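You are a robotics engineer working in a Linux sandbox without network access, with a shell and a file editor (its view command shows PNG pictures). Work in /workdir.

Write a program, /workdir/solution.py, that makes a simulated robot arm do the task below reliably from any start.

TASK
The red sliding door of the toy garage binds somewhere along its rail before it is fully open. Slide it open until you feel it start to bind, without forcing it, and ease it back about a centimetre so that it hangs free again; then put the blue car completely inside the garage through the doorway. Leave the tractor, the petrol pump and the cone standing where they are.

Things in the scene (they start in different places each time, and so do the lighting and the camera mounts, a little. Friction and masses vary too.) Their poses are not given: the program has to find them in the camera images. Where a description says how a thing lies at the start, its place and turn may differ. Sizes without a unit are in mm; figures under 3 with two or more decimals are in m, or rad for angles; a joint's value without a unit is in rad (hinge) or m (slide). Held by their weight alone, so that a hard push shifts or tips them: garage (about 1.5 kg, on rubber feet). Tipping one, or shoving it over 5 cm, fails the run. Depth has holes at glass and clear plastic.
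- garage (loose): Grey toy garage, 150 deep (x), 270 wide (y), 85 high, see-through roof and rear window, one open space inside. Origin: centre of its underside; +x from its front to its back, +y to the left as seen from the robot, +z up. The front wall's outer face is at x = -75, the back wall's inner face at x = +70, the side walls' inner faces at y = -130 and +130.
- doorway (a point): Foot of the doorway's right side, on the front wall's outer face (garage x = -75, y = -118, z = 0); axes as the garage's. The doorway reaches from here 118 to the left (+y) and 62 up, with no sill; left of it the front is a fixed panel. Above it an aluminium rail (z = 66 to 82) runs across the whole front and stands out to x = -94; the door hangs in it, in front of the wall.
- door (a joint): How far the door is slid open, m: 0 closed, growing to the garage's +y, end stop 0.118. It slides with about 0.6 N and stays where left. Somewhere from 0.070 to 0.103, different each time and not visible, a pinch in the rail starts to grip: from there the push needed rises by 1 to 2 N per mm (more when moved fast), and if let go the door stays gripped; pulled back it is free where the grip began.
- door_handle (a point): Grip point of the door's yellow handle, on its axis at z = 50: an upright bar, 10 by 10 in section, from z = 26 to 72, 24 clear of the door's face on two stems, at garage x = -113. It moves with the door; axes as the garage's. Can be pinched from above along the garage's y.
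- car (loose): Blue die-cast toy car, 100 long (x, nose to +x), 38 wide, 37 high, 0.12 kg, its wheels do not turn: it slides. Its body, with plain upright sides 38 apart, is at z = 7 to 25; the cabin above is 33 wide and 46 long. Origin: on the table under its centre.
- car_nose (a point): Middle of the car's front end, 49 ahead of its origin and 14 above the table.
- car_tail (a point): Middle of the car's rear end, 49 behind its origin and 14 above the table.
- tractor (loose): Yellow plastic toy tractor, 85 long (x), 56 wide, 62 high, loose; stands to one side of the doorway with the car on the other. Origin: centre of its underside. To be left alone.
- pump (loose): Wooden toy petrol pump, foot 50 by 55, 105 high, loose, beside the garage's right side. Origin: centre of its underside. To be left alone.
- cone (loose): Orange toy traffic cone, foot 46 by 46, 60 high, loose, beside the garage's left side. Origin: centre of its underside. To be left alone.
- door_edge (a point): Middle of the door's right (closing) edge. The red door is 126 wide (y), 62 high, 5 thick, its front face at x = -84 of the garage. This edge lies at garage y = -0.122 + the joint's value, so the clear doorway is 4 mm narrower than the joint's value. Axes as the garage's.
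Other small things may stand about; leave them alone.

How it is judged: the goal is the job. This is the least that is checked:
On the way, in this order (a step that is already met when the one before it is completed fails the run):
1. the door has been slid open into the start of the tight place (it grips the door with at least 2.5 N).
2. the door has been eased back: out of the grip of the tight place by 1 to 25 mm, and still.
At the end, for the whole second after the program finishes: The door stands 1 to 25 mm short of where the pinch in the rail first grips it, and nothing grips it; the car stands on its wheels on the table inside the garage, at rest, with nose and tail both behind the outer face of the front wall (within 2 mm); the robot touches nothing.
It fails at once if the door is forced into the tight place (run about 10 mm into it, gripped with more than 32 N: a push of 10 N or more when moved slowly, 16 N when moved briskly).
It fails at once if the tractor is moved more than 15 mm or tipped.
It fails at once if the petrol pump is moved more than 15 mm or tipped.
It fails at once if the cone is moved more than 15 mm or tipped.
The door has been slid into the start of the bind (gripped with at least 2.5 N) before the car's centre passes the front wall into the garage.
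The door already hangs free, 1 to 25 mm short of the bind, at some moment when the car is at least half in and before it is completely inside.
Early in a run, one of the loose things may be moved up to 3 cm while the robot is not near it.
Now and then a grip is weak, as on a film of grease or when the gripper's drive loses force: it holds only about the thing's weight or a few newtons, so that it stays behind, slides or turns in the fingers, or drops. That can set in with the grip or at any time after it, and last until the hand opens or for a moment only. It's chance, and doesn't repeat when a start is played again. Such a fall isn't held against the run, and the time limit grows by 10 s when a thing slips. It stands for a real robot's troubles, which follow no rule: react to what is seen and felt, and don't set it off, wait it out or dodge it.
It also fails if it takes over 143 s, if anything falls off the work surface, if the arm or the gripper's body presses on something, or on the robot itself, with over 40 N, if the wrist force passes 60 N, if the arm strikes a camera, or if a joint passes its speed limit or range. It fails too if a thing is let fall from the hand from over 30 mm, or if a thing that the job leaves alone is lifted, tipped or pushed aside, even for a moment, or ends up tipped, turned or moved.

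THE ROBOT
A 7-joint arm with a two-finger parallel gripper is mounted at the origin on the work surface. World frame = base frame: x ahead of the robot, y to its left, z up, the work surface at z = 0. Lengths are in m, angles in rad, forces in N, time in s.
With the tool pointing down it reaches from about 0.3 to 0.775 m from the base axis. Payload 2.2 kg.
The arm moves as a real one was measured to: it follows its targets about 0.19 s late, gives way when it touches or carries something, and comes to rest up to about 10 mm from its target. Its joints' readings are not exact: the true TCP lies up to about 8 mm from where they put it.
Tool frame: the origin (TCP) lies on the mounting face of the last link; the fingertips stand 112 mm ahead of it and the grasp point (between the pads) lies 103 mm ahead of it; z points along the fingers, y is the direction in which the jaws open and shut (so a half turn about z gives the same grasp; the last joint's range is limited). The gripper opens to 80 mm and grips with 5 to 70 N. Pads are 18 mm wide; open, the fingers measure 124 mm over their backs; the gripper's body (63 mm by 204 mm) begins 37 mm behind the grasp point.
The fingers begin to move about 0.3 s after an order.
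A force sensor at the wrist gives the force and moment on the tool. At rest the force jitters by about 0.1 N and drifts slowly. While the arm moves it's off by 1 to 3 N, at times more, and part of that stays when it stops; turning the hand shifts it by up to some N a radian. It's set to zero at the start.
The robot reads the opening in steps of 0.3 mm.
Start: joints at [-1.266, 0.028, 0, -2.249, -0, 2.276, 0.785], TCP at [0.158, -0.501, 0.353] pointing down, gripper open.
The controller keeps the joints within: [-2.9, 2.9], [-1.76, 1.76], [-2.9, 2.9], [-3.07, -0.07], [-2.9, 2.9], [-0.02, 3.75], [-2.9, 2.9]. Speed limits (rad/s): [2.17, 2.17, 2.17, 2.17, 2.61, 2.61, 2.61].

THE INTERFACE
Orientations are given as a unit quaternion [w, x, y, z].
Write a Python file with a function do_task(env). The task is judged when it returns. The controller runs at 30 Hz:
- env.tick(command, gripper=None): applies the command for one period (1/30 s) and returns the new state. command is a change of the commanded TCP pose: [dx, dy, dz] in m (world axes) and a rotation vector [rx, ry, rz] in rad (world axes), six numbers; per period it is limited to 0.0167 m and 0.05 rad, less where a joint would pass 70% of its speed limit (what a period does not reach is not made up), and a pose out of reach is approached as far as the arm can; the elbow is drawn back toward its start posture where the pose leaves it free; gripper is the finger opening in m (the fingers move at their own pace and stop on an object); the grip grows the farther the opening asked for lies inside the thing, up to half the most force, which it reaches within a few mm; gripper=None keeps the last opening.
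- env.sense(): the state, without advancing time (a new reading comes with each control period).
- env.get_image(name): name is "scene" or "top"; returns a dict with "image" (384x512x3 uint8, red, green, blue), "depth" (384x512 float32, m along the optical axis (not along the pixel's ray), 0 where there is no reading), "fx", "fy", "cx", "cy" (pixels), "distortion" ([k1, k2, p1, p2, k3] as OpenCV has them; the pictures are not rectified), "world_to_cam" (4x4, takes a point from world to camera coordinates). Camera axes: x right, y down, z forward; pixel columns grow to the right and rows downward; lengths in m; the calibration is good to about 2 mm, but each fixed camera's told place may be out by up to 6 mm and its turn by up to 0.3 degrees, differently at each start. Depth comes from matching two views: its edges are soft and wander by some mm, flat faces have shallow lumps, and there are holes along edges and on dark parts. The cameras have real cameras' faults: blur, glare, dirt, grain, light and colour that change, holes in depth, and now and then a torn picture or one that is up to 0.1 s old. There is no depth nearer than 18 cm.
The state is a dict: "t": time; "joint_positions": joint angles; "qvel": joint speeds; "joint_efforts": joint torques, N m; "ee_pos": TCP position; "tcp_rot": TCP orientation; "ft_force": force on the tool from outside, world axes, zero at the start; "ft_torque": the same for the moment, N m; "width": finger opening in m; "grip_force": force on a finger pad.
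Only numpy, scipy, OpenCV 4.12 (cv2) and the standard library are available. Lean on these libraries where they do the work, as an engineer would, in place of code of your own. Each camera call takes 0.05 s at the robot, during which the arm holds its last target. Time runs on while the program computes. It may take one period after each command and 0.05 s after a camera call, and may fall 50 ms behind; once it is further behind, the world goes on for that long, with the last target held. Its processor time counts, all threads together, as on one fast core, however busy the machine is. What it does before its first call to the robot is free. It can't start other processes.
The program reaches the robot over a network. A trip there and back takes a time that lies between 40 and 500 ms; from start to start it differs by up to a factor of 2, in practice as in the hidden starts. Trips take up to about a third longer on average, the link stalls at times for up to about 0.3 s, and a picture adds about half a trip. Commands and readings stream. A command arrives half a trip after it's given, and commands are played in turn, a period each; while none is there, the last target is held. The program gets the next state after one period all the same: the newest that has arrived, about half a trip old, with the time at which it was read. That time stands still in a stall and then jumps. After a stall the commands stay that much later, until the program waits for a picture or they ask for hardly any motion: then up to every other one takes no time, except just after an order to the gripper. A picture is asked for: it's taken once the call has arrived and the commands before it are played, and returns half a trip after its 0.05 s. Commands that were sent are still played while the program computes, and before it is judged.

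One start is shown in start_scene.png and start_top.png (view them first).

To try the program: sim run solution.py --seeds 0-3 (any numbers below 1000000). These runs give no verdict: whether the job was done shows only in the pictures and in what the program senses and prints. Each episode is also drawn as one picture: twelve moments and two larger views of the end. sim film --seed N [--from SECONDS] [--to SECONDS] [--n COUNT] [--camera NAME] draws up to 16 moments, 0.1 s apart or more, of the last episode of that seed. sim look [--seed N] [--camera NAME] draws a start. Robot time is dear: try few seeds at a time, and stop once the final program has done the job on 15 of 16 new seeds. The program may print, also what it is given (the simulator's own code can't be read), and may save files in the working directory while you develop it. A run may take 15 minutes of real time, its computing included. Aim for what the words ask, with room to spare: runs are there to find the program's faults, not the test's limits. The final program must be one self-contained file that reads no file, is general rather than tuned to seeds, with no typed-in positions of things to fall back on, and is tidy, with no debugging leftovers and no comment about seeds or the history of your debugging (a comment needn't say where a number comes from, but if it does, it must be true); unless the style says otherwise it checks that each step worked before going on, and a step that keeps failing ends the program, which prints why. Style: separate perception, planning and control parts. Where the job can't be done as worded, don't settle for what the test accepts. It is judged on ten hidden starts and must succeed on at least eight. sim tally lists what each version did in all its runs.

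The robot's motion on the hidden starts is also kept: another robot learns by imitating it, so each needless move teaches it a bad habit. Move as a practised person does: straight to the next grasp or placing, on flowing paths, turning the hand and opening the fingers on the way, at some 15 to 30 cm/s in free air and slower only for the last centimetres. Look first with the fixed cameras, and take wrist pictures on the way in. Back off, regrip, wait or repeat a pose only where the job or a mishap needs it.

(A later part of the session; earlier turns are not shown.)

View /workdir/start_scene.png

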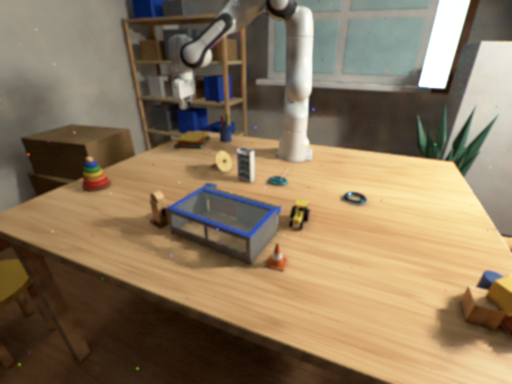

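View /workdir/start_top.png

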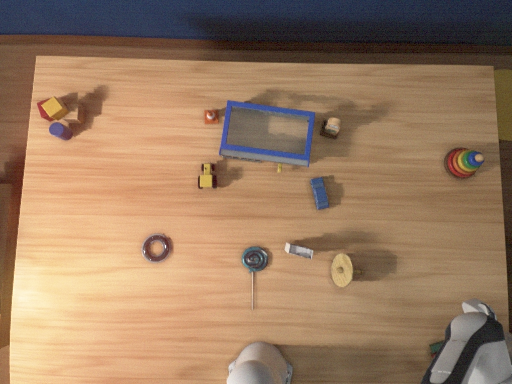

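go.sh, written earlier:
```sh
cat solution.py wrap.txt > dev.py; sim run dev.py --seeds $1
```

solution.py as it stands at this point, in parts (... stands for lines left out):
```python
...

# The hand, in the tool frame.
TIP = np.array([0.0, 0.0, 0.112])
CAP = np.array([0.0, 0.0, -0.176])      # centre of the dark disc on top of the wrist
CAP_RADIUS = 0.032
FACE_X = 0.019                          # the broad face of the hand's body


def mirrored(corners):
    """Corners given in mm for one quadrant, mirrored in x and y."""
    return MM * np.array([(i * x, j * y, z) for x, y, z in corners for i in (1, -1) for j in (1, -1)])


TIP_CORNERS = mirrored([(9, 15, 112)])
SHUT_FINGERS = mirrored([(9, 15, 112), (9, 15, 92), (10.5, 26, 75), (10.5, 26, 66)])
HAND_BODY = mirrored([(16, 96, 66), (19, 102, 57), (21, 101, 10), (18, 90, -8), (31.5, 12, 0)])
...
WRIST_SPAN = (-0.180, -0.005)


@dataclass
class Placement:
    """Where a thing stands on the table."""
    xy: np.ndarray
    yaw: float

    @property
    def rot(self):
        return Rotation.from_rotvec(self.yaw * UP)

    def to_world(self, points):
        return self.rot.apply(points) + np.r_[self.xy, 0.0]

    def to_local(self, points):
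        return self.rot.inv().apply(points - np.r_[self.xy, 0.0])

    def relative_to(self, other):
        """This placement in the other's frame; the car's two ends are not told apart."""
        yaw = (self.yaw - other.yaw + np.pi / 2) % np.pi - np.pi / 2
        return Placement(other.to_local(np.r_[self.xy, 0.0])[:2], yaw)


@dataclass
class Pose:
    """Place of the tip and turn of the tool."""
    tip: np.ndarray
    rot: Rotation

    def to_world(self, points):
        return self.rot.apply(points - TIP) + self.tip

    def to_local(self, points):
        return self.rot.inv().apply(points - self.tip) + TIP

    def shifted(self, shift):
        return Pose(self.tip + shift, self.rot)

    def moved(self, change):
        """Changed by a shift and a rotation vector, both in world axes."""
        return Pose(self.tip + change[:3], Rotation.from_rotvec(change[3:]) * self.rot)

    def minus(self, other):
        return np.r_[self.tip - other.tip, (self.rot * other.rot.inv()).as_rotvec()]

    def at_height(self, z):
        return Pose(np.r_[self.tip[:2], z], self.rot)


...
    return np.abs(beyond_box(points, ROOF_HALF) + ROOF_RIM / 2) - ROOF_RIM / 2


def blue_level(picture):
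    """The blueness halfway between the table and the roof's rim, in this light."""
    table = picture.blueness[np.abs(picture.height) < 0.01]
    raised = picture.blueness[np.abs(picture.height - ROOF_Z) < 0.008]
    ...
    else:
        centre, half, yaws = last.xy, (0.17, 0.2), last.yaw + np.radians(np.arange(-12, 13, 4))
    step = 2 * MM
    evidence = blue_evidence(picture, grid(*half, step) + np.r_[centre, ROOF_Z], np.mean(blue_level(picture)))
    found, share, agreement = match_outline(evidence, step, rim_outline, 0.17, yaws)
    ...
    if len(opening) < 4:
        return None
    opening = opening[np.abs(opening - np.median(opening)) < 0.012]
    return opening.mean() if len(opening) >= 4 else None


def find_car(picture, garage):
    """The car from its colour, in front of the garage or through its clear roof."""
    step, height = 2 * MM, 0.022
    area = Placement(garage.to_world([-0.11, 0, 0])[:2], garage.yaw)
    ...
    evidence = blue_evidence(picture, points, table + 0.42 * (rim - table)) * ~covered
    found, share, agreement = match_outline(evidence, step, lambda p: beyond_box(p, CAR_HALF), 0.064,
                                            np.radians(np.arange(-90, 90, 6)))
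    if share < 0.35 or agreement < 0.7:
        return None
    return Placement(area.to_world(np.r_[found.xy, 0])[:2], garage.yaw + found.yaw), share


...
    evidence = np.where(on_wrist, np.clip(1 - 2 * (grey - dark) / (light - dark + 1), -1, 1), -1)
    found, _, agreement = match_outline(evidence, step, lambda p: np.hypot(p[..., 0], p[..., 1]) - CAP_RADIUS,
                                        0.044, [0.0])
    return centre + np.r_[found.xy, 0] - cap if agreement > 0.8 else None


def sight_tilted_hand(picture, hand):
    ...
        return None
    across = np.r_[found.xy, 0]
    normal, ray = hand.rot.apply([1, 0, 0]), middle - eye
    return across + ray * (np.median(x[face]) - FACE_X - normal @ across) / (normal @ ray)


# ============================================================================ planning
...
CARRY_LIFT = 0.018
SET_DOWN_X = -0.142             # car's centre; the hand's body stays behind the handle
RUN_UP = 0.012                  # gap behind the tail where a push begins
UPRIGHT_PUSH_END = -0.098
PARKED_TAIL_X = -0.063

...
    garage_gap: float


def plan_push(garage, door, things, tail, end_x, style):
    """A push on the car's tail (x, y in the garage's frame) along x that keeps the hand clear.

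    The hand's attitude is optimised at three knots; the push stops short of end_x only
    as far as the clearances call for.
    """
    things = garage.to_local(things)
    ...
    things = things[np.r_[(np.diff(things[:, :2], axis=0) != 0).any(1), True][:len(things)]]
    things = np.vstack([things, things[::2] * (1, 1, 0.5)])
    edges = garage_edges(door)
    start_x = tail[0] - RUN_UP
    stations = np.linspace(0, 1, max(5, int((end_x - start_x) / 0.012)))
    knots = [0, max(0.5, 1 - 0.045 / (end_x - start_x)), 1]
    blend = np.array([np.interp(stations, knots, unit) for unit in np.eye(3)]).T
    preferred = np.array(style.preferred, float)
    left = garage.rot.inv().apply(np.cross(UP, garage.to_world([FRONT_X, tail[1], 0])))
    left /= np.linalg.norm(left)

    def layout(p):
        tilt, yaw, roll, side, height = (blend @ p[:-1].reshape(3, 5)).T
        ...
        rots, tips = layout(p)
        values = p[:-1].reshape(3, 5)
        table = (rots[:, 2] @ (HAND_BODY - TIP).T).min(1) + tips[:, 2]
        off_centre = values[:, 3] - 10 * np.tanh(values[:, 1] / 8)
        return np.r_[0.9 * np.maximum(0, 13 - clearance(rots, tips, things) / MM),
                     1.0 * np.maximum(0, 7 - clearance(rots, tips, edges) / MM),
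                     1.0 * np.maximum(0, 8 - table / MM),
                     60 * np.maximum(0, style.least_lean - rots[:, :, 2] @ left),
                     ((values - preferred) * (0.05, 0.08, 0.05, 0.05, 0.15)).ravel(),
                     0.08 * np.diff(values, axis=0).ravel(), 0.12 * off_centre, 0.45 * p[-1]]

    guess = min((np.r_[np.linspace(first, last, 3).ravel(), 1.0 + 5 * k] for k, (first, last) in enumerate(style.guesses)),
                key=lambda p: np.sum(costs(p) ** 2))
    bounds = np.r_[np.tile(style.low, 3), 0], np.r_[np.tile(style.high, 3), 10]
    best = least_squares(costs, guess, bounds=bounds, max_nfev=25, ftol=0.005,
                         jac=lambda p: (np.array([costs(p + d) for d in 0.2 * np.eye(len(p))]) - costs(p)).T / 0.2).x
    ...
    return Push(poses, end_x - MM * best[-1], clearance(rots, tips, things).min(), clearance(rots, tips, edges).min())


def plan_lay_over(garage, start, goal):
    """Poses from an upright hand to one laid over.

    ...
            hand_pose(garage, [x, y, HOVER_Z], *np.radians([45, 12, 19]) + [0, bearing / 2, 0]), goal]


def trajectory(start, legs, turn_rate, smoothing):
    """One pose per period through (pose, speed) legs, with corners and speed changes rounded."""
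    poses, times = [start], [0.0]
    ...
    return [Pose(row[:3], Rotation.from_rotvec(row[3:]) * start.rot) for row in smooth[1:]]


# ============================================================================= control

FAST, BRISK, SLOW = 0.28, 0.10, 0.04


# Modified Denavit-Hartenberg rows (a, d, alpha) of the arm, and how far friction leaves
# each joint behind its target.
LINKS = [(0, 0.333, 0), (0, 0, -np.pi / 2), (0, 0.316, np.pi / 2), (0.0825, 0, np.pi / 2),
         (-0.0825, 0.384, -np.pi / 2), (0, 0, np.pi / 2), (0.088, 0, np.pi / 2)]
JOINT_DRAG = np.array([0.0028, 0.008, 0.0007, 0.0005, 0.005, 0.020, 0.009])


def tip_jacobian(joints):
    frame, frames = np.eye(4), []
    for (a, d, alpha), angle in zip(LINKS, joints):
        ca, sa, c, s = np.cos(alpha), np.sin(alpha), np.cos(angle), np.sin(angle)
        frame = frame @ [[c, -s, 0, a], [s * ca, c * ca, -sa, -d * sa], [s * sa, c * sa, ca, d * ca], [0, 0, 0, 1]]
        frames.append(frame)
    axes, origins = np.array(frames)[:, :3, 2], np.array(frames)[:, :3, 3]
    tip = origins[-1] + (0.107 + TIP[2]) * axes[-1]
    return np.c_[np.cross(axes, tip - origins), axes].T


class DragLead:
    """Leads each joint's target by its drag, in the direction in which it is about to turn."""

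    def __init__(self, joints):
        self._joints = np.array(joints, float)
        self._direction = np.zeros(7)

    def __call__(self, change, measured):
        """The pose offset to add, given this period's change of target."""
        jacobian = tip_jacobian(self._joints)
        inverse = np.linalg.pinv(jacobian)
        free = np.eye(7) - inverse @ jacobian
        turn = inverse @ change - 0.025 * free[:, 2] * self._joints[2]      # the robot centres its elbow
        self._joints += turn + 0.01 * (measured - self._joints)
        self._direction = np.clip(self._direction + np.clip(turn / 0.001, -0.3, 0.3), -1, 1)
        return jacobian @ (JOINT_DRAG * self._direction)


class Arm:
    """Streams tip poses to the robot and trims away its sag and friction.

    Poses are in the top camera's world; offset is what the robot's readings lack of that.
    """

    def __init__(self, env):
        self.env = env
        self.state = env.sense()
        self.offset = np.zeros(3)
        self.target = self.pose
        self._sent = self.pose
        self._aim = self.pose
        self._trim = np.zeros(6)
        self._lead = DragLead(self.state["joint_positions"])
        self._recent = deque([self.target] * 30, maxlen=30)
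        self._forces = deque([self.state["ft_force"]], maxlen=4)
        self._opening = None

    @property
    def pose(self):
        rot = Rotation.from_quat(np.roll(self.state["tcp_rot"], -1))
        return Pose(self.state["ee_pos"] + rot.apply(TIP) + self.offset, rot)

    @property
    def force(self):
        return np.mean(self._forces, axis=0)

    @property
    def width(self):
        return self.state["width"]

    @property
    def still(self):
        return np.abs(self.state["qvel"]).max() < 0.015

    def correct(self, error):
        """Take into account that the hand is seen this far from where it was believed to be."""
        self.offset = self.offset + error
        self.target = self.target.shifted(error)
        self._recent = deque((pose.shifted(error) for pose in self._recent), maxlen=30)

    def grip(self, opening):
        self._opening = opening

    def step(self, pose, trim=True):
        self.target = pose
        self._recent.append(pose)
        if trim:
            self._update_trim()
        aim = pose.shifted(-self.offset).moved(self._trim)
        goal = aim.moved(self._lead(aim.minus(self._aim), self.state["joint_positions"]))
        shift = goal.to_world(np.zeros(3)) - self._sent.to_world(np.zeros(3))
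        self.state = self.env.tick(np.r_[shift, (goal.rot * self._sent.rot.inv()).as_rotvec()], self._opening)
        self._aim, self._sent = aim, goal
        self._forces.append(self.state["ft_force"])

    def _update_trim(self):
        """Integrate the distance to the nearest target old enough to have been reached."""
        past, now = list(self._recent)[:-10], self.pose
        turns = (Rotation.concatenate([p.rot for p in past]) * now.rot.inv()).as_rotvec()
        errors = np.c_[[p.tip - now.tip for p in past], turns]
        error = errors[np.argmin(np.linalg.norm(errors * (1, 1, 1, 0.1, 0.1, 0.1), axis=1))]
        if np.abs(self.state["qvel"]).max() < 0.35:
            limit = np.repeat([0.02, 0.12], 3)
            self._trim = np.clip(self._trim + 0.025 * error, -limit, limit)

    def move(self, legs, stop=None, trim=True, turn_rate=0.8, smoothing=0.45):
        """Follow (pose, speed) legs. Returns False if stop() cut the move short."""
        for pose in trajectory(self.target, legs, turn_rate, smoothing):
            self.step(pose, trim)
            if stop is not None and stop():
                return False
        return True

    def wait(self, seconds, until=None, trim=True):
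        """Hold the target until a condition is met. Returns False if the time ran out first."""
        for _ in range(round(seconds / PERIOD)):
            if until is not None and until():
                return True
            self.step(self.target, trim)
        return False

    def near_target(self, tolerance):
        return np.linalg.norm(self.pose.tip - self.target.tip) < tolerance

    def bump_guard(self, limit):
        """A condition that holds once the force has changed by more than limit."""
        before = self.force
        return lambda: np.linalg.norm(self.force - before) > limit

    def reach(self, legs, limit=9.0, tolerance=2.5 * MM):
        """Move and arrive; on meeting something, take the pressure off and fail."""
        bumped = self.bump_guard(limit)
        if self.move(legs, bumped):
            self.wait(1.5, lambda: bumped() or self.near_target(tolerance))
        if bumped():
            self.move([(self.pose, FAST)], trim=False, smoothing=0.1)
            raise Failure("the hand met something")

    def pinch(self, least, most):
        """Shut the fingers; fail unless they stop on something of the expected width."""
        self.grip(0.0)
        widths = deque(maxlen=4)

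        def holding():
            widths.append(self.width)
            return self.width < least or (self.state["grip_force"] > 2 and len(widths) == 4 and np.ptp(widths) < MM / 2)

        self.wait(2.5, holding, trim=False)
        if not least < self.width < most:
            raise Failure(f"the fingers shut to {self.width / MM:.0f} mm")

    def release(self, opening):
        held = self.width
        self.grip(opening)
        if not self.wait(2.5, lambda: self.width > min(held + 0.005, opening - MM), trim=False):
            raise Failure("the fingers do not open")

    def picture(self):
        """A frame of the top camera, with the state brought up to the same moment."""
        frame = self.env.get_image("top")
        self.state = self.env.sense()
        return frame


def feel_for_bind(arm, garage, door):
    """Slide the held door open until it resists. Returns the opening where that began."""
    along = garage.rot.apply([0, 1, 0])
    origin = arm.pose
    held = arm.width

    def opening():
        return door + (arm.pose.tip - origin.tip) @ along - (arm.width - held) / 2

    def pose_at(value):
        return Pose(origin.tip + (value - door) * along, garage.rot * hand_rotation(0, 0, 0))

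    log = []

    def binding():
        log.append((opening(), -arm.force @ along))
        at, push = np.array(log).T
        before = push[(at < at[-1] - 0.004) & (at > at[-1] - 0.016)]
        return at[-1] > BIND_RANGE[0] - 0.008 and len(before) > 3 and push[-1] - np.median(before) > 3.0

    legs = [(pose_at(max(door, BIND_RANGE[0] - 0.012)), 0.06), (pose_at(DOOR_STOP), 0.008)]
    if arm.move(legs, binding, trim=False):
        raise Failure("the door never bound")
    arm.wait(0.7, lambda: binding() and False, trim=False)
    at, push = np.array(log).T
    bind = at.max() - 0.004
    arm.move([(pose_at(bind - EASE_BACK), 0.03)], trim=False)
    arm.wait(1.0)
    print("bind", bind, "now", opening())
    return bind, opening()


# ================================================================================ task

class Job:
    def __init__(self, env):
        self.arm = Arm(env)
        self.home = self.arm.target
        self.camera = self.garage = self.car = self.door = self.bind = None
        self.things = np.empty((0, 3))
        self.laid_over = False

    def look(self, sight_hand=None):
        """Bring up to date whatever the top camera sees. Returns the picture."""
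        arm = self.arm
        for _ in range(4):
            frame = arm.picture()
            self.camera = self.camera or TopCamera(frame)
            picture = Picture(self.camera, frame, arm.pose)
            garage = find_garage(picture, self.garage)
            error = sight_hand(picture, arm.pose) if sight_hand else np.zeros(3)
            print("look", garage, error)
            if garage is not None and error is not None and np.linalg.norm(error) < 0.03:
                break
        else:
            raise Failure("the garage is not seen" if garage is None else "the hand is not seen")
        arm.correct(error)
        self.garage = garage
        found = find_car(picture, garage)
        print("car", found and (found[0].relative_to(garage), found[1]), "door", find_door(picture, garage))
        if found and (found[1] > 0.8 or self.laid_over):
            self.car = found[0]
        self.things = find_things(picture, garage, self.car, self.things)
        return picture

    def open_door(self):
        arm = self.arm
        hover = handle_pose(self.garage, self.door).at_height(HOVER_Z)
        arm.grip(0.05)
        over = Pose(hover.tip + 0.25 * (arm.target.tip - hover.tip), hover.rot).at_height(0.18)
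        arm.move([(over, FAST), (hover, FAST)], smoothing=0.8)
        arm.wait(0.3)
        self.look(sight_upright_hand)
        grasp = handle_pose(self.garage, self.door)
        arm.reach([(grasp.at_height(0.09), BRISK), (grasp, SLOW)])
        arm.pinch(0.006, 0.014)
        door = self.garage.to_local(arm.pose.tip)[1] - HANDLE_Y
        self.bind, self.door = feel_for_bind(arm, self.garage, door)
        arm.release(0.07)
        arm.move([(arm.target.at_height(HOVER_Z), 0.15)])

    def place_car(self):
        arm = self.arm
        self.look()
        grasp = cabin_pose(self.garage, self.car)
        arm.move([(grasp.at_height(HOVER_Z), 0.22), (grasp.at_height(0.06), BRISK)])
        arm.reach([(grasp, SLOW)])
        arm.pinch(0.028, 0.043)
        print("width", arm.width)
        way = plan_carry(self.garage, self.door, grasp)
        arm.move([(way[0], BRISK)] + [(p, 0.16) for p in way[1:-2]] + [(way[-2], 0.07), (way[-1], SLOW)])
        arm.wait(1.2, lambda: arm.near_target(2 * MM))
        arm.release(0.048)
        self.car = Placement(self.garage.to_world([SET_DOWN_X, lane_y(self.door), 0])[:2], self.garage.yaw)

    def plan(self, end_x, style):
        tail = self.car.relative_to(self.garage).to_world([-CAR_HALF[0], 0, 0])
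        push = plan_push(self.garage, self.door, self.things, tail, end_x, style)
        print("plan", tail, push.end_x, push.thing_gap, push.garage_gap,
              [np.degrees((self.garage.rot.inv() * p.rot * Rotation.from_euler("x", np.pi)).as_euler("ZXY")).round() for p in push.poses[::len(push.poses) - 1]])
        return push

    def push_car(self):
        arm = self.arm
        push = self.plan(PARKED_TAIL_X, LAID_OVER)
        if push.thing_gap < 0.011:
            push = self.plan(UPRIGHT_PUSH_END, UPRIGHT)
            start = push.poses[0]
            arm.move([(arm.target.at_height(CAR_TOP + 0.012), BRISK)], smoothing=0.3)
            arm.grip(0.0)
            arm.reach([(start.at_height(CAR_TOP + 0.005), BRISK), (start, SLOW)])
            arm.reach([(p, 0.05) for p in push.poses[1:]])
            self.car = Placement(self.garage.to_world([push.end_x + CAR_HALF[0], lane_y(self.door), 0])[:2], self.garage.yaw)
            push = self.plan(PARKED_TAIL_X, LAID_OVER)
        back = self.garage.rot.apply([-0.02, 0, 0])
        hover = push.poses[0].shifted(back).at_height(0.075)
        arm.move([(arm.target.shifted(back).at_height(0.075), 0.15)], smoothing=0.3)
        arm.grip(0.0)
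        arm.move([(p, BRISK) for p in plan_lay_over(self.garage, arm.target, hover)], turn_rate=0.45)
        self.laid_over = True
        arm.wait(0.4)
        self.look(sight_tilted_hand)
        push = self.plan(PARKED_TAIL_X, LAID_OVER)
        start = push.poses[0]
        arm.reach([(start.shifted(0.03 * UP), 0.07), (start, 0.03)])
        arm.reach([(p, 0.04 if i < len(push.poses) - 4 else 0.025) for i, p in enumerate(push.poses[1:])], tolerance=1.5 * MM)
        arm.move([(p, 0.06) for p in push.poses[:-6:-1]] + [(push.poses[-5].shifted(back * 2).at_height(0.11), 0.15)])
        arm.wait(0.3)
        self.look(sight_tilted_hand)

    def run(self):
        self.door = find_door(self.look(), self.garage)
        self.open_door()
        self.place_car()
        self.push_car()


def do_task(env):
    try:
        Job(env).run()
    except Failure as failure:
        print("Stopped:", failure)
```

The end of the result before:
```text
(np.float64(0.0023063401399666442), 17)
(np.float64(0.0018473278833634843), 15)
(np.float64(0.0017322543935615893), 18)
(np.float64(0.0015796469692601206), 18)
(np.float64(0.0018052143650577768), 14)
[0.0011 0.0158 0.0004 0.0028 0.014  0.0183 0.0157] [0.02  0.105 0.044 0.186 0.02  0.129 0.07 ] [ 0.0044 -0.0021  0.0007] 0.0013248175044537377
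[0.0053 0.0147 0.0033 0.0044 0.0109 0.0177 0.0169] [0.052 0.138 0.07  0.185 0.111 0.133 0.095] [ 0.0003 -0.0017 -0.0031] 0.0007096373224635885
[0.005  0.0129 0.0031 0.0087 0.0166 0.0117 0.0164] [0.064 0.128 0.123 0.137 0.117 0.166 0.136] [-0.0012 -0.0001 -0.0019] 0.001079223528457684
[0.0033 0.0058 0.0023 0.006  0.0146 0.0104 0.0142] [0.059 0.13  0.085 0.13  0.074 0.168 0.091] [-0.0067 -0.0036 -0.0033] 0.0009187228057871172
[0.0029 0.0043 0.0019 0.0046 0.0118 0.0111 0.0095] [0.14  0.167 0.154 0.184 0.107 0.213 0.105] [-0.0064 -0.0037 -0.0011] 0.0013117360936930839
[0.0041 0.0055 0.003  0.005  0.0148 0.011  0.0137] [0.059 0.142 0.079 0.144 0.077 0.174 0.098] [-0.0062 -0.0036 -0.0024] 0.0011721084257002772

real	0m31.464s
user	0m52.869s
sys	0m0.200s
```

```bash
cd /workdir; cat > ov.py <<'E'
import pickle,sys
from solution import *
R=[]
for f in sys.argv[1:]:
    L=pickle.load(open(f,'rb'));cam=TopCamera(L['pics'][0][0]);fr,s,off,_=L['pics'][-1]
    rot=Rotation.from_quat(np.roll(s['tcp_rot'],-1));h=Pose(s['ee_pos']+rot.apply(TIP)+off,rot);p=Picture(cam,fr,h)
    col=[]
    Z,Y=np.mgrid[.13:.03:-.00025,-.115:.115:.00025]
    for X in(.009,.016):
        P=h.to_world(np.dstack([Z*0+X,Y,Z]).reshape(-1,3)).reshape(*Z.shape,3)
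        o=cv2.remap(fr['image'],cam.project(P),None,cv2.INTER_CUBIC)[...,::-1].copy()
        for z in((.112,) if X<.01 else (.066,)): o[int((.13-z)/.00025),::3]=(0,0,255)
        for y in((-.015,.015) if X<.01 else(-.102,.102)): o[::3,int((y+.115)/.00025)]=(0,0,255)
        col.append(o)
    R.append(np.hstack(col))
cv2.imwrite('v.png',np.vstack(R))
E
python3 ov.py data/r_214959205.pkl data/r_214962154.pkl data/r_214961083.pkl
```

View /workdir/v.png

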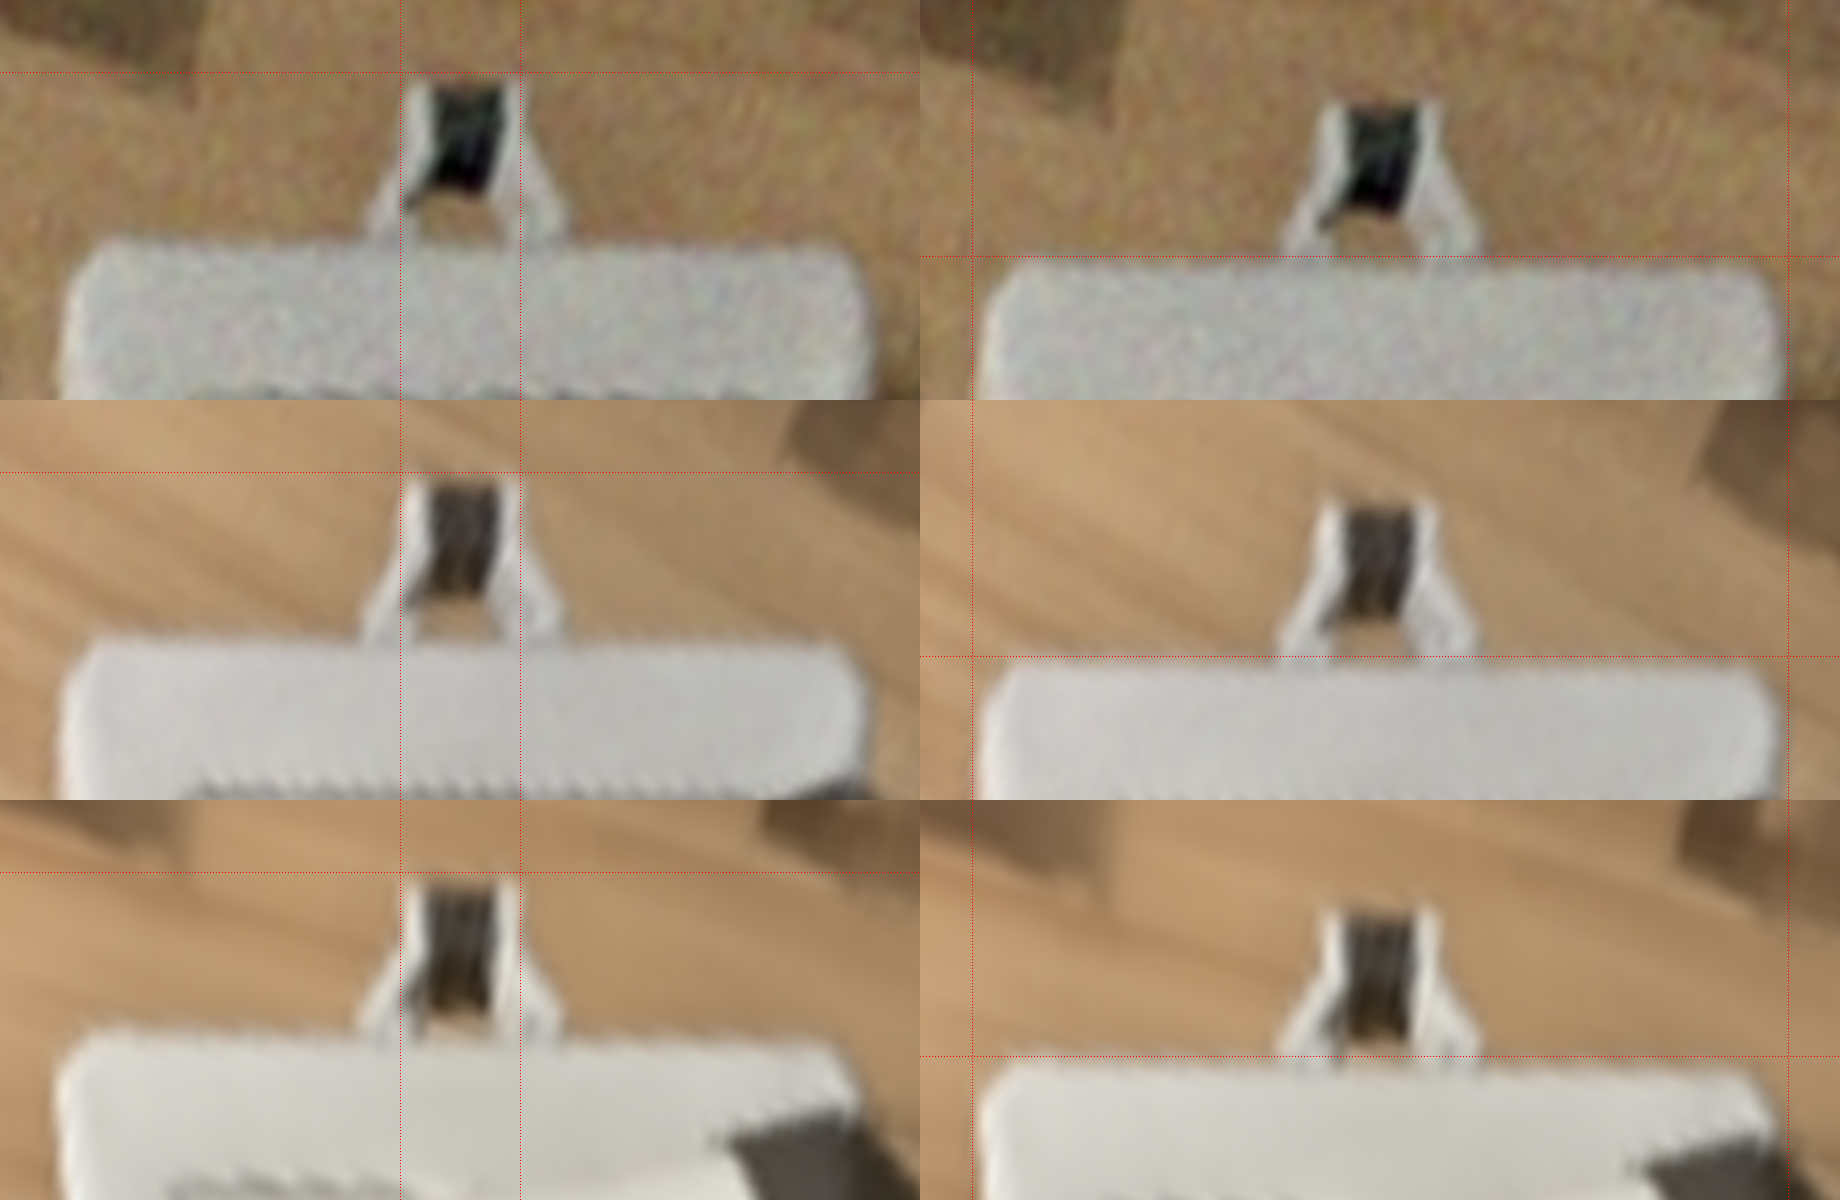

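```bash
cd /workdir; python3 - <<'E'
s=open('solution.py').read()
s=s.replace('''CAP = np.array([0.0, 0.0, -0.176])      # centre of the dark disc on top of the wrist
''','''CAP = np.array([0.0046, 0.0023, -0.1846])   # where the dark disc on top of the wrist appears
''')
s=s.replace('''FACE_X = 0.019                          # the broad face of the hand's body
''','''FACE_X = 0.019                  # the broad face of the hand's body
OUTLINE_SWELL = 0.0035          # how much longer the hand looks in depth than it is
UPRIGHT_SAG = 0.0043            # how much lower the upright hand is than the joints say
''')
s=s.replace("TIP_CORNERS = mirrored([(9, 15, 112)])","TIP_CORNERS = mirrored([(8, 14, 111)])")
s=s.replace('''    return centre + np.r_[found.xy, 0] - cap if agreement > 0.8 else None
''','''    if agreement < 0.8:
        return None
    return (centre + np.r_[found.xy, 0] - cap) * (1, 1, 0.5)    # depth on so small a face is lumpy
''')
s=s.replace('''    return across + ray * (np.median(x[face]) - FACE_X - normal @ across) / (normal @ ray)
''','''    deeper = ray * (np.median(x[face]) - FACE_X - normal @ across) / (normal @ ray)
    return across + deeper - hand.rot.apply([0, 0, OUTLINE_SWELL])
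''')
s=s.replace('''def blue_level(picture):
    """The blueness halfway between the table and the roof's rim, in this light."""''','''def blue_levels(picture):
    """The blueness of the table and of the roof's rim, in this light."""''').replace("blue_level(","blue_levels(")
s=s.replace('''    return opening.mean() if len(opening) >= 4 else None''','''    return opening.mean() if len(opening) >= 4 else None''')
s=s.replace('''    """The car from its colour, in front of the garage or through its clear roof."""''','''    """The car from its colour, outside or through the clear roof, and the share of it in view."""''')
s=s.replace('''    if share < 0.35 or agreement < 0.7:
        return None
    return Placement(area''','''    if share < 0.35 or agreement < 0.7:
        return None, 0.0
    return Placement(area''')
s=s.replace("UPRIGHT_PUSH_END = -0.098","UPRIGHT_PUSH_END = -0.102")
a=s.index("@dataclass\nclass PushStyle");b=s.index("@dataclass\nclass Push:")
s=s[:a]+'''@dataclass
class PushStyle:
    """Limits and aims for a push; each row is tilt, yaw, roll (degrees), side offset, height (mm)."""
    end_x: float
    preferred: tuple
    low: tuple
    high: tuple
    guesses: tuple              # pairs of first and last rows to start the search from
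    laid_over: bool


UPRIGHT = PushStyle(end_x=-0.102, laid_over=False,
                    preferred=(8, 0, 0, 0, 11), low=(0, -5, -20, -6, 9), high=(22, 22, 5, 12, 14),
                    guesses=(((6, 0, -6, 0, 11), (15, 6, -4, 0, 11)),))
LAID_OVER = PushStyle(end_x=-0.063, laid_over=True,
                      preferred=(54, 3, 3, 0, 7), low=(42, -3, -16, -6, 5), high=(66, 35, 14, 12, 12),
                      guesses=(((54, 14, 4, 7, 7), (56, 14, 4, 7, 7)), ((43, 22, -10, 4, 9), (48, 14, -4, 2, 7))))


def least_lean(tilt, reach):
    """How far (as a sine) laid-over fingers must point left of the arm's plane to keep joint 5 in range."""
    return np.minimum(0.195 + 0.005 * (tilt - 48) - 0.35 * (reach - 0.5), 0.25)


'''+s[b:]
s=s.replace("def plan_push(garage, door, things, tail, end_x, style):","def plan_push(garage, door, things, tail, style, give=0.010):")
s=s.replace('''the push stops short of end_x only
    as far as the clearances call for.''','''the push stops short of the style's end
    only as far as the clearances call for, and by no more than give.''')
s=s.replace('''    start_x = tail[0] - RUN_UP
''','''    start_x, end_x = tail[0] - RUN_UP, style.end_x
''')
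s=s.replace('''    left /= np.linalg.norm(left)
''','''    reach = np.linalg.norm(left)
''')
s=s.replace('''        off_centre =''','''        lean = least_lean(blend @ values[:, 0], reach + tips[:, 0] - FRONT_X) - rots[:, :, 2] @ left / reach
        off_centre =''')
s=s.replace("60 * np.maximum(0, style.least_lean - rots[:, :, 2] @ left),","60 * np.maximum(0, lean) * style.laid_over,")
s=s.replace('''    guess = min((np.r_[np.linspace(first, last, 3).ravel(), 1.0 + 5 * k] for k, (first, last) in enumerate(style.guesses)),
''','''    guess = min((np.r_[np.linspace(first, last, 3).ravel(), give / MM / 2] for first, last in style.guesses),
''')
s=s.replace("np.r_[np.tile(style.high, 3), 10]","np.r_[np.tile(style.high, 3), give / MM]")
a=s.index("def plan_lay_over");b=s.index("def trajectory")
s=s[:a]+'''def plan_swing(garage, tip):
    """Poses above the tip's place that lead from an upright hand to one laid over.

    Tilting straight forward would run joint 6 into its limit. Swinging the fingers round
    by the left rolls the forearm over instead.
    """
    bearing = np.arctan2(tip[1], tip[0]) - garage.yaw
    place = np.r_[garage.to_local(tip)[:2], HOVER_Z]
    return [hand_pose(garage, place, *np.radians(attitude) + (0, bearing, 0))
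            for attitude in ((-3, 0, 10), (5, 0, 26), (27, 5, 29), (44, 14, 18))]


'''+s[b:]
s=s[:s.index("# ============================================================================= control")]+'''# ============================================================================= control

FAST, BRISK, SLOW = 0.28, 0.12, 0.04

# Modified Denavit-Hartenberg rows (a, d, alpha) of the arm.
LINKS = [(0, 0.333, 0), (0, 0, -np.pi / 2), (0, 0.316, np.pi / 2), (0.0825, 0, np.pi / 2),
         (-0.0825, 0.384, -np.pi / 2), (0, 0, np.pi / 2), (0.088, 0, np.pi / 2)]
FLANGE = 0.107
# How far friction leaves each joint behind its target, and how much later than the others it follows.
JOINT_DRAG = np.array([0.0035, 0.009, 0.002, 0.005, 0.011, 0.012, 0.011])
JOINT_LAG = np.array([0.01, 0.08, 0.025, 0.09, 0.025, 0.10, 0.04])


def tip_jacobian(joints):
    frame, frames = np.eye(4), []
    for (a, d, alpha), angle in zip(LINKS, joints):
        ca, sa, c, s = np.cos(alpha), np.sin(alpha), np.cos(angle), np.sin(angle)
        frame = frame @ [[c, -s, 0, a], [s * ca, c * ca, -sa, -d * sa], [s * sa, c * sa, ca, d * ca], [0, 0, 0, 1]]
        frames.append(frame)
    axes, origins = np.array(frames)[:, :3, 2], np.array(frames)[:, :3, 3]
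    tip = origins[-1] + (FLANGE + TIP[2]) * axes[-1]
    return np.c_[np.cross(axes, tip - origins), axes].T


class Lead:
    """Leads each joint's target by its drag and its lag, so that the tip stays on its path."""

    def __init__(self, joints):
        self._joints = np.array(joints, float)
        self._direction = np.zeros(7)
        self._speed = np.zeros(7)

    def __call__(self, change, measured):
        """The pose offset to add, given this period's change of target."""
        jacobian = tip_jacobian(self._joints)
        inverse = np.linalg.pinv(jacobian)
        free = np.eye(7) - inverse @ jacobian
        turn = inverse @ change - 0.03 * free[:, 2] * self._joints[2]       # the robot centres its elbow
        self._joints += turn + 0.01 * (measured - self._joints)
        self._direction = np.clip(self._direction + np.clip(turn / 0.0015, -0.3, 0.3), -1, 1)
        self._speed += 0.5 * (np.clip(turn / PERIOD, -1, 1) - self._speed)
        return jacobian @ (JOINT_DRAG * self._direction + JOINT_LAG * self._speed)


class Arm:
    """Streams tip poses to the robot and trims away what it lacks of them.

    Poses are in the top camera's world; offset is what the robot's readings lack of that.
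    """

    def __init__(self, env):
        self.env = env
        self.state = env.sense()
        self.offset = -UPRIGHT_SAG * UP
        self.target = self.pose
        self._aim = self._sent = self.pose.shifted(-self.offset)
        self._trim = np.zeros(6)
        self._lead = Lead(self.state["joint_positions"])
        self._recent = deque([self.target] * 28, maxlen=28)
        self._forces = deque([self.state["ft_force"]], maxlen=4)
        self._opening = None

    @property
    def pose(self):
        rot = Rotation.from_quat(np.roll(self.state["tcp_rot"], -1))
        return Pose(self.state["ee_pos"] + rot.apply(TIP) + self.offset, rot)

    @property
    def force(self):
        return np.mean(self._forces, axis=0)

    @property
    def width(self):
        return self.state["width"]

    @property
    def rolled_over(self):
        return self.state["joint_positions"][4] > np.pi / 2

    def correct(self, error):
        """Take into account that the hand is seen this far from where it was believed to be."""
        self.offset = self.offset + error
        self.target = self.target.shifted(error)
        self._recent = deque((pose.shifted(error) for pose in self._recent), self._recent.maxlen)

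    def grip(self, opening):
        self._opening = opening

    def step(self, pose, trim=True):
        self.target = pose
        self._recent.append(pose)
        if trim:
            self._update_trim()
        aim = pose.shifted(-self.offset).moved(self._trim)
        goal = aim.moved(self._lead(aim.minus(self._aim), self.state["joint_positions"]))
        shift = goal.to_world(np.zeros(3)) - self._sent.to_world(np.zeros(3))
        self.state = self.env.tick(np.r_[shift, goal.minus(self._sent)[3:]], self._opening)
        self._aim, self._sent = aim, goal
        self._forces.append(self.state["ft_force"])

    def _update_trim(self):
        """Integrate the distance to the nearest target that is old enough to have been reached."""
        if np.abs(self.state["qvel"]).max() > 0.3:
            return
        past, now = list(self._recent)[:-9], self.pose
        turns = (Rotation.concatenate([p.rot for p in past]) * now.rot.inv()).as_rotvec()
        errors = np.c_[[p.tip - now.tip for p in past], turns]
        error = errors[np.argmin(np.linalg.norm(errors * (1, 1, 1, 0.1, 0.1, 0.1), axis=1))]
        limit = np.repeat([0.015, 0.1], 3)
        self._trim = np.clip(self._trim + 0.025 * error, -limit, limit)

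    def move(self, legs, stop=None, trim=True, turn_rate=0.8, smoothing=0.45):
        """Follow (pose, speed) legs. Returns False if stop() cut the move short."""
        for pose in trajectory(self.target, legs, turn_rate, smoothing):
            self.step(pose, trim)
            if stop is not None and stop():
                return False
        return True

    def wait(self, seconds, until=None, trim=True):
        """Hold the target until a condition is met. Returns False if the time ran out first."""
        for _ in range(round(seconds / PERIOD)):
            if until is not None and until():
                return True
            self.step(self.target, trim)
        return False

    def near_target(self, tolerance):
        return np.linalg.norm(self.pose.tip - self.target.tip) < tolerance

    def give_way(self):
        """Bring the target back to where the hand is."""
        self.move([(self.pose, BRISK)], trim=False, smoothing=0.1)

    def reach(self, legs, limit=7.0, tolerance=2.5 * MM, each_period=None, **pace):
        """Move and arrive; on meeting something, take the pressure off and fail."""
        before = self.force

        def bumped():
            if each_period is not None:
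                each_period()
            return np.linalg.norm((self.force - before) * (1, 1, 0.7)) > limit

        if self.move(legs, bumped, **pace) and tolerance is not None:
            self.wait(1.5, lambda: bumped() or self.near_target(tolerance))
        if bumped():
            self.give_way()
            raise Failure("the hand met something")

    def pinch(self, least, most):
        """Shut the fingers; fail unless they stop on something of the expected width."""
        self.grip(0.0)
        widths = deque(maxlen=3)

        def stopped():
            widths.append(self.width)
            return self.width < least or (len(widths) == 3 and np.ptp(widths) < MM / 2 and self.width < most)

        self.wait(2.5, stopped, trim=False)
        if not least < self.width < most:
            raise Failure(f"the fingers shut to {self.width / MM:.0f} mm")

    def await_release(self, held):
        if not self.wait(2.5, lambda: self.width > held + 0.003, trim=False):
            raise Failure("the fingers do not open")

    def picture(self):
        """A frame of the top camera, with the state brought up to the same moment."""
        frame = self.env.get_image("top")
        self.state = self.env.sense()
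        return frame


class DoorSlide:
    """Moves the door by the handle that the arm holds."""

    FEEL_SPEED = 0.009
    BIND_FORCE = 2.2            # above the push that the free door needs

    def __init__(self, arm, garage):
        self.arm = arm
        self.garage = garage
        self.along = garage.rot.apply([0, 1, 0])
        self.grasp = arm.target

    @property
    def opening(self):
        return self.garage.to_local(self.arm.pose.tip)[1] - HANDLE_Y

    @property
    def play(self):
        """How far the handle can lag the hand, should the fingers have given way."""
        return max(self.arm.width - HANDLE_WIDTH, 0) / 2

    def pose_at(self, opening):
        return self.grasp.shifted((opening + HANDLE_Y - self.garage.to_local(self.grasp.tip)[1]) * self.along)

    def feel_for_bind(self):
        """Open the door until it resists. Returns the opening at which that began."""
        arm = self.arm
        samples = []

        def binding():
            samples.append((self.opening - self.play, -arm.force @ self.along))
            at, push = np.array(samples).T
            free = push[(at < at[-1] - 0.005) & (at > at[-1] - 0.020)]
            rise = push[-1] - np.median(free if len(free) > 3 else push)
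            early = at[-1] < BIND_RANGE[0] - 0.005
            return arm.width < HANDLE_WIDTH / 2 or rise > self.BIND_FORCE * (2.5 if early else 1)

        legs = [(self.pose_at(DOOR_STOP + 0.012), self.FEEL_SPEED)]
        if self.opening < BIND_RANGE[0] - 0.012:
            legs.insert(0, (self.pose_at(BIND_RANGE[0] - 0.010), 0.07))
        ran_through = arm.move(legs, binding, trim=False)
        at, push = np.array(samples).T
        if ran_through or arm.width < HANDLE_WIDTH / 2 or at[-1] < BIND_RANGE[0] - 0.005:
            arm.give_way()
            raise Failure("the door was not felt to bind where it should")
        return ramp_start(at, push)

    def ease_to(self, opening):
        arm = self.arm

        def there():
            return abs(self.opening + self.play - opening) < 2.5 * MM

        arm.move([(self.pose_at(opening), 0.05)], trim=False, smoothing=0.25)
        for _ in range(4):
            recent = deque(maxlen=6)

            def at_rest():
                recent.append(self.opening)
                return len(recent) == recent.maxlen and np.ptp(recent) < 0.5 * MM

            arm.wait(0.6, there, trim=False)
            arm.wait(1.0, at_rest, trim=False)
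            if there() or -4 * MM < self.opening + self.play - opening < 0:
                return
            miss = np.clip(opening - self.opening - self.play, -8 * MM, 3 * MM)
            arm.move([(arm.target.shifted(miss * self.along), 0.03)], trim=False, smoothing=0.25)
        raise Failure("the door does not come back")


def ramp_start(at, push):
    """Where the last stretch of a force record turns from level to rising."""
    last = at > at[-1] - 0.018
    at, push = at[last], push[last]

    def misfit(start):
        terms = np.c_[np.ones(len(at)), np.maximum(at - start, 0)]
        return np.sum((terms @ np.linalg.lstsq(terms, push, rcond=None)[0] - push) ** 2)

    return min(at[-1] - MM * np.arange(1, 9, 0.5), key=misfit)


# ================================================================================ task

class Job:
    """What is known of the scene, and the steps of the task."""

    TRIES = 4

    def __init__(self, env):
        self.arm = Arm(env)
        self.home = self.arm.target
        self.camera = self.garage = self.car = None
        self.door = self.bind = None
        self.things = np.empty((0, 3))

    def run(self):
        self.look(need_door=True, need_car=True)
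        self.attempt("opening the door", self.set_door)
        self.attempt("parking the car", self.park_car)
        if not self.bind - 0.022 < self.door < self.bind - 0.002:
            print("The door has been shifted; setting it again.")
            self.stand_hand_up()
            self.attempt("setting the door again", self.set_door)
            self.arm.move([(self.arm.target.at_height(HOVER_Z), BRISK)])
        print(f"Done: the door binds at {self.bind / MM:.0f} mm and stands at {self.door / MM:.0f} mm; "
              f"the car is {self.depth_inside() / MM:.0f} mm behind the front wall's face.")

    def attempt(self, name, step):
        for tries_left in reversed(range(self.TRIES)):
            try:
                return step()
            except Failure as failure:
                print(f"Trouble {name}: {failure}.")
                self.withdraw()
                if not tries_left:
                    raise Failure(f"{name} keeps failing") from failure

    # ------------------------------------------------------------------------ looking

    def look(self, sight_hand=None, need_door=False, need_car=False):
        """Bring up to date whatever the top camera sees, trying again after a bad picture."""
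        arm = self.arm
        for _ in range(4):
            frame = arm.picture()
            self.camera = self.camera or TopCamera(frame)
            picture = Picture(self.camera, frame, arm.pose)
            garage = find_garage(picture, self.garage)
            if garage is None:
                missing = ["garage"]
                continue
            door = find_door(picture, garage)
            car, share = find_car(picture, garage)
            error = sight_hand(picture, arm.pose) if sight_hand else np.zeros(3)
            missing = [name for name, lacking in (("door's handle", need_door and door is None),
                                                  ("car", need_car and car is None),
                                                  ("hand", error is None or np.linalg.norm(error) > 0.03)) if lacking]
            if not missing:
                break
        else:
            raise Failure(f"the {missing[0]} is not seen")
        arm.correct(error)
        self.garage = garage
        if door is not None and (need_door or arm.rolled_over):
            self.door = door
        if need_car or share > 0.8:
            self.car = car
        self.things = find_things(picture, garage, self.car, self.things)

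    def car_tail(self):
        return self.car.relative_to(self.garage).to_world([-CAR_HALF[0], 0, 0])

    def depth_inside(self):
        """How far the car's hindmost corner is behind the front wall's outer face."""
        return self.car_tail()[0] - CAR_HALF[1] * abs(np.sin(self.car.yaw - self.garage.yaw)) - FRONT_X

    def lined_up(self):
        """Whether pushing will do: the nose is through the doorway, or is headed cleanly for it."""
        car = self.car.relative_to(self.garage)
        nose = car.to_world([CAR_HALF[0], 0, 0])
        fits = JAMB_Y + CAR_HALF[1] + 0.004 < nose[1] < DOOR_EDGE_Y + self.door - CAR_HALF[1] - 0.004
        return nose[0] > FRONT_X + 0.005 or (fits and abs(car.yaw) < 0.12 and nose[0] > RAIL_X - 0.02)

    def expect_car(self, x):
        self.car = Placement(self.garage.to_world([x, lane_y(self.door), 0])[:2], self.garage.yaw)

    # --------------------------------------------------------------------------- door

    def set_door(self):
        """Grasp the handle, find the bind unless it is known, and leave the door short of it."""
        arm = self.arm
        hover = handle_pose(self.garage, self.door).at_height(HOVER_Z)
        over = Pose(hover.tip + 0.25 * (arm.target.tip - hover.tip), hover.rot)
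        arm.grip(0.04)
        arm.move([(over.at_height(min(arm.target.tip[2], 0.18)), FAST), (hover, FAST)], smoothing=0.8)
        arm.wait(0.2)
        self.look(sight_upright_hand)
        grasp = handle_pose(self.garage, self.door)
        arm.reach([(grasp.at_height(0.09), BRISK), (grasp, SLOW)], tolerance=3 * MM)
        arm.pinch(HANDLE_WIDTH - 0.004, HANDLE_WIDTH + 0.005)

        slide = DoorSlide(arm, self.garage)
        if self.bind is None:
            self.bind = slide.feel_for_bind()
        slide.ease_to(self.bind - EASE_BACK)
        self.door = slide.opening + slide.play
        held = arm.width
        arm.grip(0.07)
        arm.wait(PERIOD, trim=False)
        self.look()
        arm.await_release(held)

    # ---------------------------------------------------------------------------- car

    def park_car(self):
        if not self.lined_up():
            self.stand_hand_up()
            self.bring_car()
        if not self.arm.rolled_over:
            if self.car_tail()[0] < UPRIGHT.end_x - 0.015:
                self.push_upright()
            self.lay_hand_over()
        for give in (0.010, 0.004, 0.001):
            if self.depth_inside() > 0:
                return
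            self.push_laid_over(give)
        if self.depth_inside() <= 0:
            raise Failure("the car does not go in all the way")

    def bring_car(self):
        """Pick the car up and set it down in front of the doorway."""
        arm = self.arm
        grasp = cabin_pose(self.garage, self.car)
        arm.grip(0.07)
        clear = arm.target.shifted(self.garage.rot.apply([-0.008, 0, 0])).at_height(max(arm.target.tip[2], HOVER_Z))
        arm.reach([(clear, 0.16), (grasp.at_height(HOVER_Z - 0.005), 0.25), (grasp.at_height(0.05), BRISK),
                   (grasp, SLOW)], tolerance=2 * MM)
        arm.pinch(0.028, 0.043)

        def dropped():
            return arm.width < 0.026

        lift, *across, above, down = plan_carry(self.garage, self.door, grasp)
        if arm.move([(lift, 0.08), *[(pose, 0.17) for pose in across], (above, 0.07), (down, 0.025)], dropped):
            carried = arm.force[2]
            arm.wait(1.2, lambda: dropped() or arm.near_target(2 * MM) or arm.force[2] > carried + 3)
        if dropped():
            raise Failure("the car slipped from the fingers")
        held = arm.width
        arm.grip(held + 0.013)
        arm.await_release(held)
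        self.expect_car(SET_DOWN_X)

    def plan_push(self, style, give=0.010):
        push = plan_push(self.garage, self.door, self.things, self.car_tail(), style, give)
        if push.thing_gap < 0.003:
            raise Failure("there is no room to push without touching something")
        return push

    def push_upright(self):
        """Push the car as far in as the rail lets an upright hand."""
        arm = self.arm
        push = self.plan_push(UPRIGHT)
        start = push.poses[0]
        clear_z = CAR_TOP + 0.012

        def shut_when_clear():
            if arm.target.tip[2] > clear_z - 0.004 and np.linalg.norm(arm.target.tip[:2] - start.tip[:2]) < 0.05:
                arm.grip(0.0)

        arm.reach([(arm.target.at_height(max(arm.target.tip[2], clear_z)), BRISK), (start.at_height(clear_z), BRISK),
                   (start, 0.05)], each_period=shut_when_clear, tolerance=4 * MM)
        arm.reach([(pose, 0.06) for pose in push.poses[1:]], limit=5.0, tolerance=None)
        self.expect_car(push.end_x + CAR_HALF[0])

    def lay_hand_over(self):
        arm = self.arm
        back = self.garage.rot.apply([-0.015, 0, 0])
        hover = self.plan_push(LAID_OVER).poses[0].shifted(back).at_height(0.07)
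        clear = arm.target.shifted(back)
        arm.grip(0.0)
        way = [clear, clear.at_height(max(clear.tip[2], 0.05)), *plan_swing(self.garage, hover.tip), hover]
        arm.reach([(pose, BRISK) for pose in way], limit=12.0, tolerance=None, turn_rate=0.5)
        arm.wait(0.3)
        self.look(sight_tilted_hand, need_car=True)
        if not arm.rolled_over:
            raise Failure("the forearm did not roll over")

    def push_laid_over(self, give):
        """Reach under the rail and push the car home, then draw back and look."""
        arm = self.arm
        push = self.plan_push(LAID_OVER, give)
        start = push.poses[0]
        arm.reach([(start.at_height(arm.target.tip[2] - 0.015), BRISK), (start.shifted(0.02 * UP), 0.06), (start, 0.025)])
        try:
            arm.reach([(pose, 0.025) for pose in push.poses[1:]], limit=4.5, tolerance=2 * MM, turn_rate=0.2)
        except Failure as failure:
            print(f"The push ended early: {failure}.")
        reached = self.garage.to_local(arm.target.tip)[0]
        way = [pose for pose in push.poses[::-1] if self.garage.to_local(pose.tip)[0] < reached - MM] or [start]
        out = way[-1].shifted(self.garage.rot.apply([-0.03, 0, 0])).at_height(HOVER_Z)
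        arm.move([*[(pose, 0.05) for pose in way], (way[-1].shifted(0.04 * UP), BRISK), (out, 0.15)], turn_rate=0.4)
        arm.wait(0.2)
        self.look(need_car=True)

    # ----------------------------------------------------------------------- recovery

    def stand_hand_up(self):
        """Undo the laying over, if the hand is laid over."""
        arm = self.arm
        if arm.rolled_over:
            way = plan_swing(self.garage, arm.target.tip)[::-1]
            upright = hand_pose(self.garage, self.garage.to_local(way[-1].tip))
            arm.move([(pose, BRISK) for pose in (arm.target.at_height(HOVER_Z), *way, upright)], turn_rate=0.5)
            arm.wait(0.2)
            self.look(sight_upright_hand)

    def withdraw(self):
        """Let go, get out of the camera's way and look again."""
        arm = self.arm
        if arm.rolled_over:
            arm.move([(arm.target.at_height(HOVER_Z), BRISK)])
            arm.wait(0.3)
            self.look(sight_tilted_hand, need_car=True)
            return
        arm.grip(min(arm.width + 0.015, 0.08))
        arm.wait(0.5, trim=False)
        up = arm.target.at_height(0.17)
        aside = Pose(up.tip + 0.5 * (self.home.tip - up.tip), self.garage.rot * hand_rotation(0, -0.5, 0))
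        arm.move([(up, 0.15), (aside, FAST)], smoothing=0.6)
        arm.wait(0.2)
        self.look(need_door=True, need_car=True)


def do_task(env):
    try:
        Job(env).run()
    except Failure as failure:
        print(f"Stopped: {failure}.")
'''
s=s.replace('''UPRIGHT_PUSH_END = -0.102
PARKED_TAIL_X = -0.063
''','')
open('solution.py','w').write(s)
w=open('wrap.txt').read()
w=w.replace("trim=self._trim.copy())","trim=self._trim.copy(),sent=np.r_[self._sent.tip,self._sent.rot.as_quat()])")
w=w.replace("_do=do_task",'''_look=Job.look
def _l(self,*a,**k):
    _look(self,*a,**k);c=self.car.relative_to(self.garage);pic=Picture(self.camera,_LOG['pics'][-1][0],self.arm.pose)
    print('t%.1f look gar'%self.arm.state['t'],(self.garage.xy/MM).round(1),'%.1f'%np.degrees(self.garage.yaw),'off',(self.arm.offset/MM).round(1),'car',(c.xy/MM).round(1),'%.1f'%np.degrees(c.yaw),'door %.1f'%(self.door/MM),'bind',self.bind and round(self.bind/MM,1),'q5 %.2f'%self.arm.state['joint_positions'][4])
Job.look=_l
_pp=plan_push
def plan_push(g,*a):
    p=_pp(g,*a);print('   plan end %.0f thing %.0f gar %.0f'%(p.end_x/MM,p.thing_gap/MM,p.garage_gap/MM),[(np.degrees((g.rot.inv()*x.rot*Rotation.from_euler("x",np.pi)).as_euler("ZXY"))[[2,0,1]]*[-1,1,1]).round().astype(int).tolist() for x in (p.poses[0],p.poses[-1])],(g.to_local(p.poses[-1].tip)/MM).round());return p
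_do=do_task''').replace(";pic=Picture(self.camera,_LOG['pics'][-1][0],self.arm.pose)","")
open('wrap.txt','w').write(w)
E
sh go.sh 0; sh go.sh 8
```

```text
seed 0: ran (46.27 s, 0.54 s of it while the program computed)
  peaks (forces smoothed over 0.04 s; joint_speed as a share of its limit): {'wrist_N': 5.73, 'joint_speed': 0.47}
  printed:
    t0.4 look gar [670.8  71.7] -11.3 off [ 0.   0.  -4.3] car [-154.3 -188.5] 17.2 door 19.9 bind None q5 -0.00
    t4.6 look gar [671.1  71.9] -11.2 off [ 1.  -0.  -4.9] car [-154.8 -188.7] 17.0 door 19.9 bind None q5 -0.18
    t18.0 look gar [671.1  71.8] -11.4 off [ 1.  -0.  -4.9] car [-154.3 -189. ] 17.4 door 92.8 bind 101.4 q5 -0.02
       plan end -102 thing 100 gar 7 [[9, 1, -2], [11, 1, -1]] [-110.  -85.   12.]
       plan end -64 thing 100 gar 7 [[48, 14, 13], [56, 18, 12]] [-72. -79.  15.]
    t35.4 look gar [670.9  71.8] -11.3 off [ 4.4  2.3 -1.9] car [-53.9 -86. ] 0.0 door 93.3 bind 101.4 q5 2.76
       plan end -64 thing 100 gar 7 [[48, 14, 13], [56, 18, 12]] [-72. -79.  15.]
    t44.7 look gar [670.8  72. ] -11.3 off [ 4.4  2.3 -1.9] car [-10.6 -77.2] 4.9 door 90.9 bind 101.4 q5 2.72
    Done: the door binds at 101 mm and stands at 91 mm; the car is 13 mm behind the front wall's face.
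    /workdir/data/r_215346651.pkl
seed 0 drawn, picture: /workdir/pics/film_29_0.png
1 run
seed 8: ran (40.91 s, 0.92 s of it while the program computed)
  peaks (forces smoothed over 0.04 s; joint_speed as a share of its limit): {'wrist_N': 5.93, 'joint_speed': 0.44}
  printed:
    t0.4 look gar [598.3  68.5] 6.4 off [ 0.   0.  -4.3] car [-162.  158.] -0.1 door 22.7 bind None q5 0.00
    t4.7 look gar [598.7  68.6] 6.4 off [-4.  -2.  -4.8] car [-163.7  158.4] -1.7 door 22.7 bind None q5 -0.13
    t15.1 look gar [597.8  70.4] 5.7 off [-4.  -2.  -4.8] car [-165.1  154.4] -1.0 door 75.4 bind 84.0 q5 -0.03
       plan end -103 thing 13 gar 7 [[11, 1, -7], [19, 8, -7]] [-112.  -81.   15.]
       plan end -70 thing 10 gar 2 [[43, 22, -11], [47, 10, -3]] [-77. -87.  13.]
    Trouble parking the car: the hand is not seen.
    Stopped: the hand is not seen.
    /workdir/data/r_215400125.pkl
seed 8 drawn, picture: /workdir/pics/film_30_8.png
1 run
```

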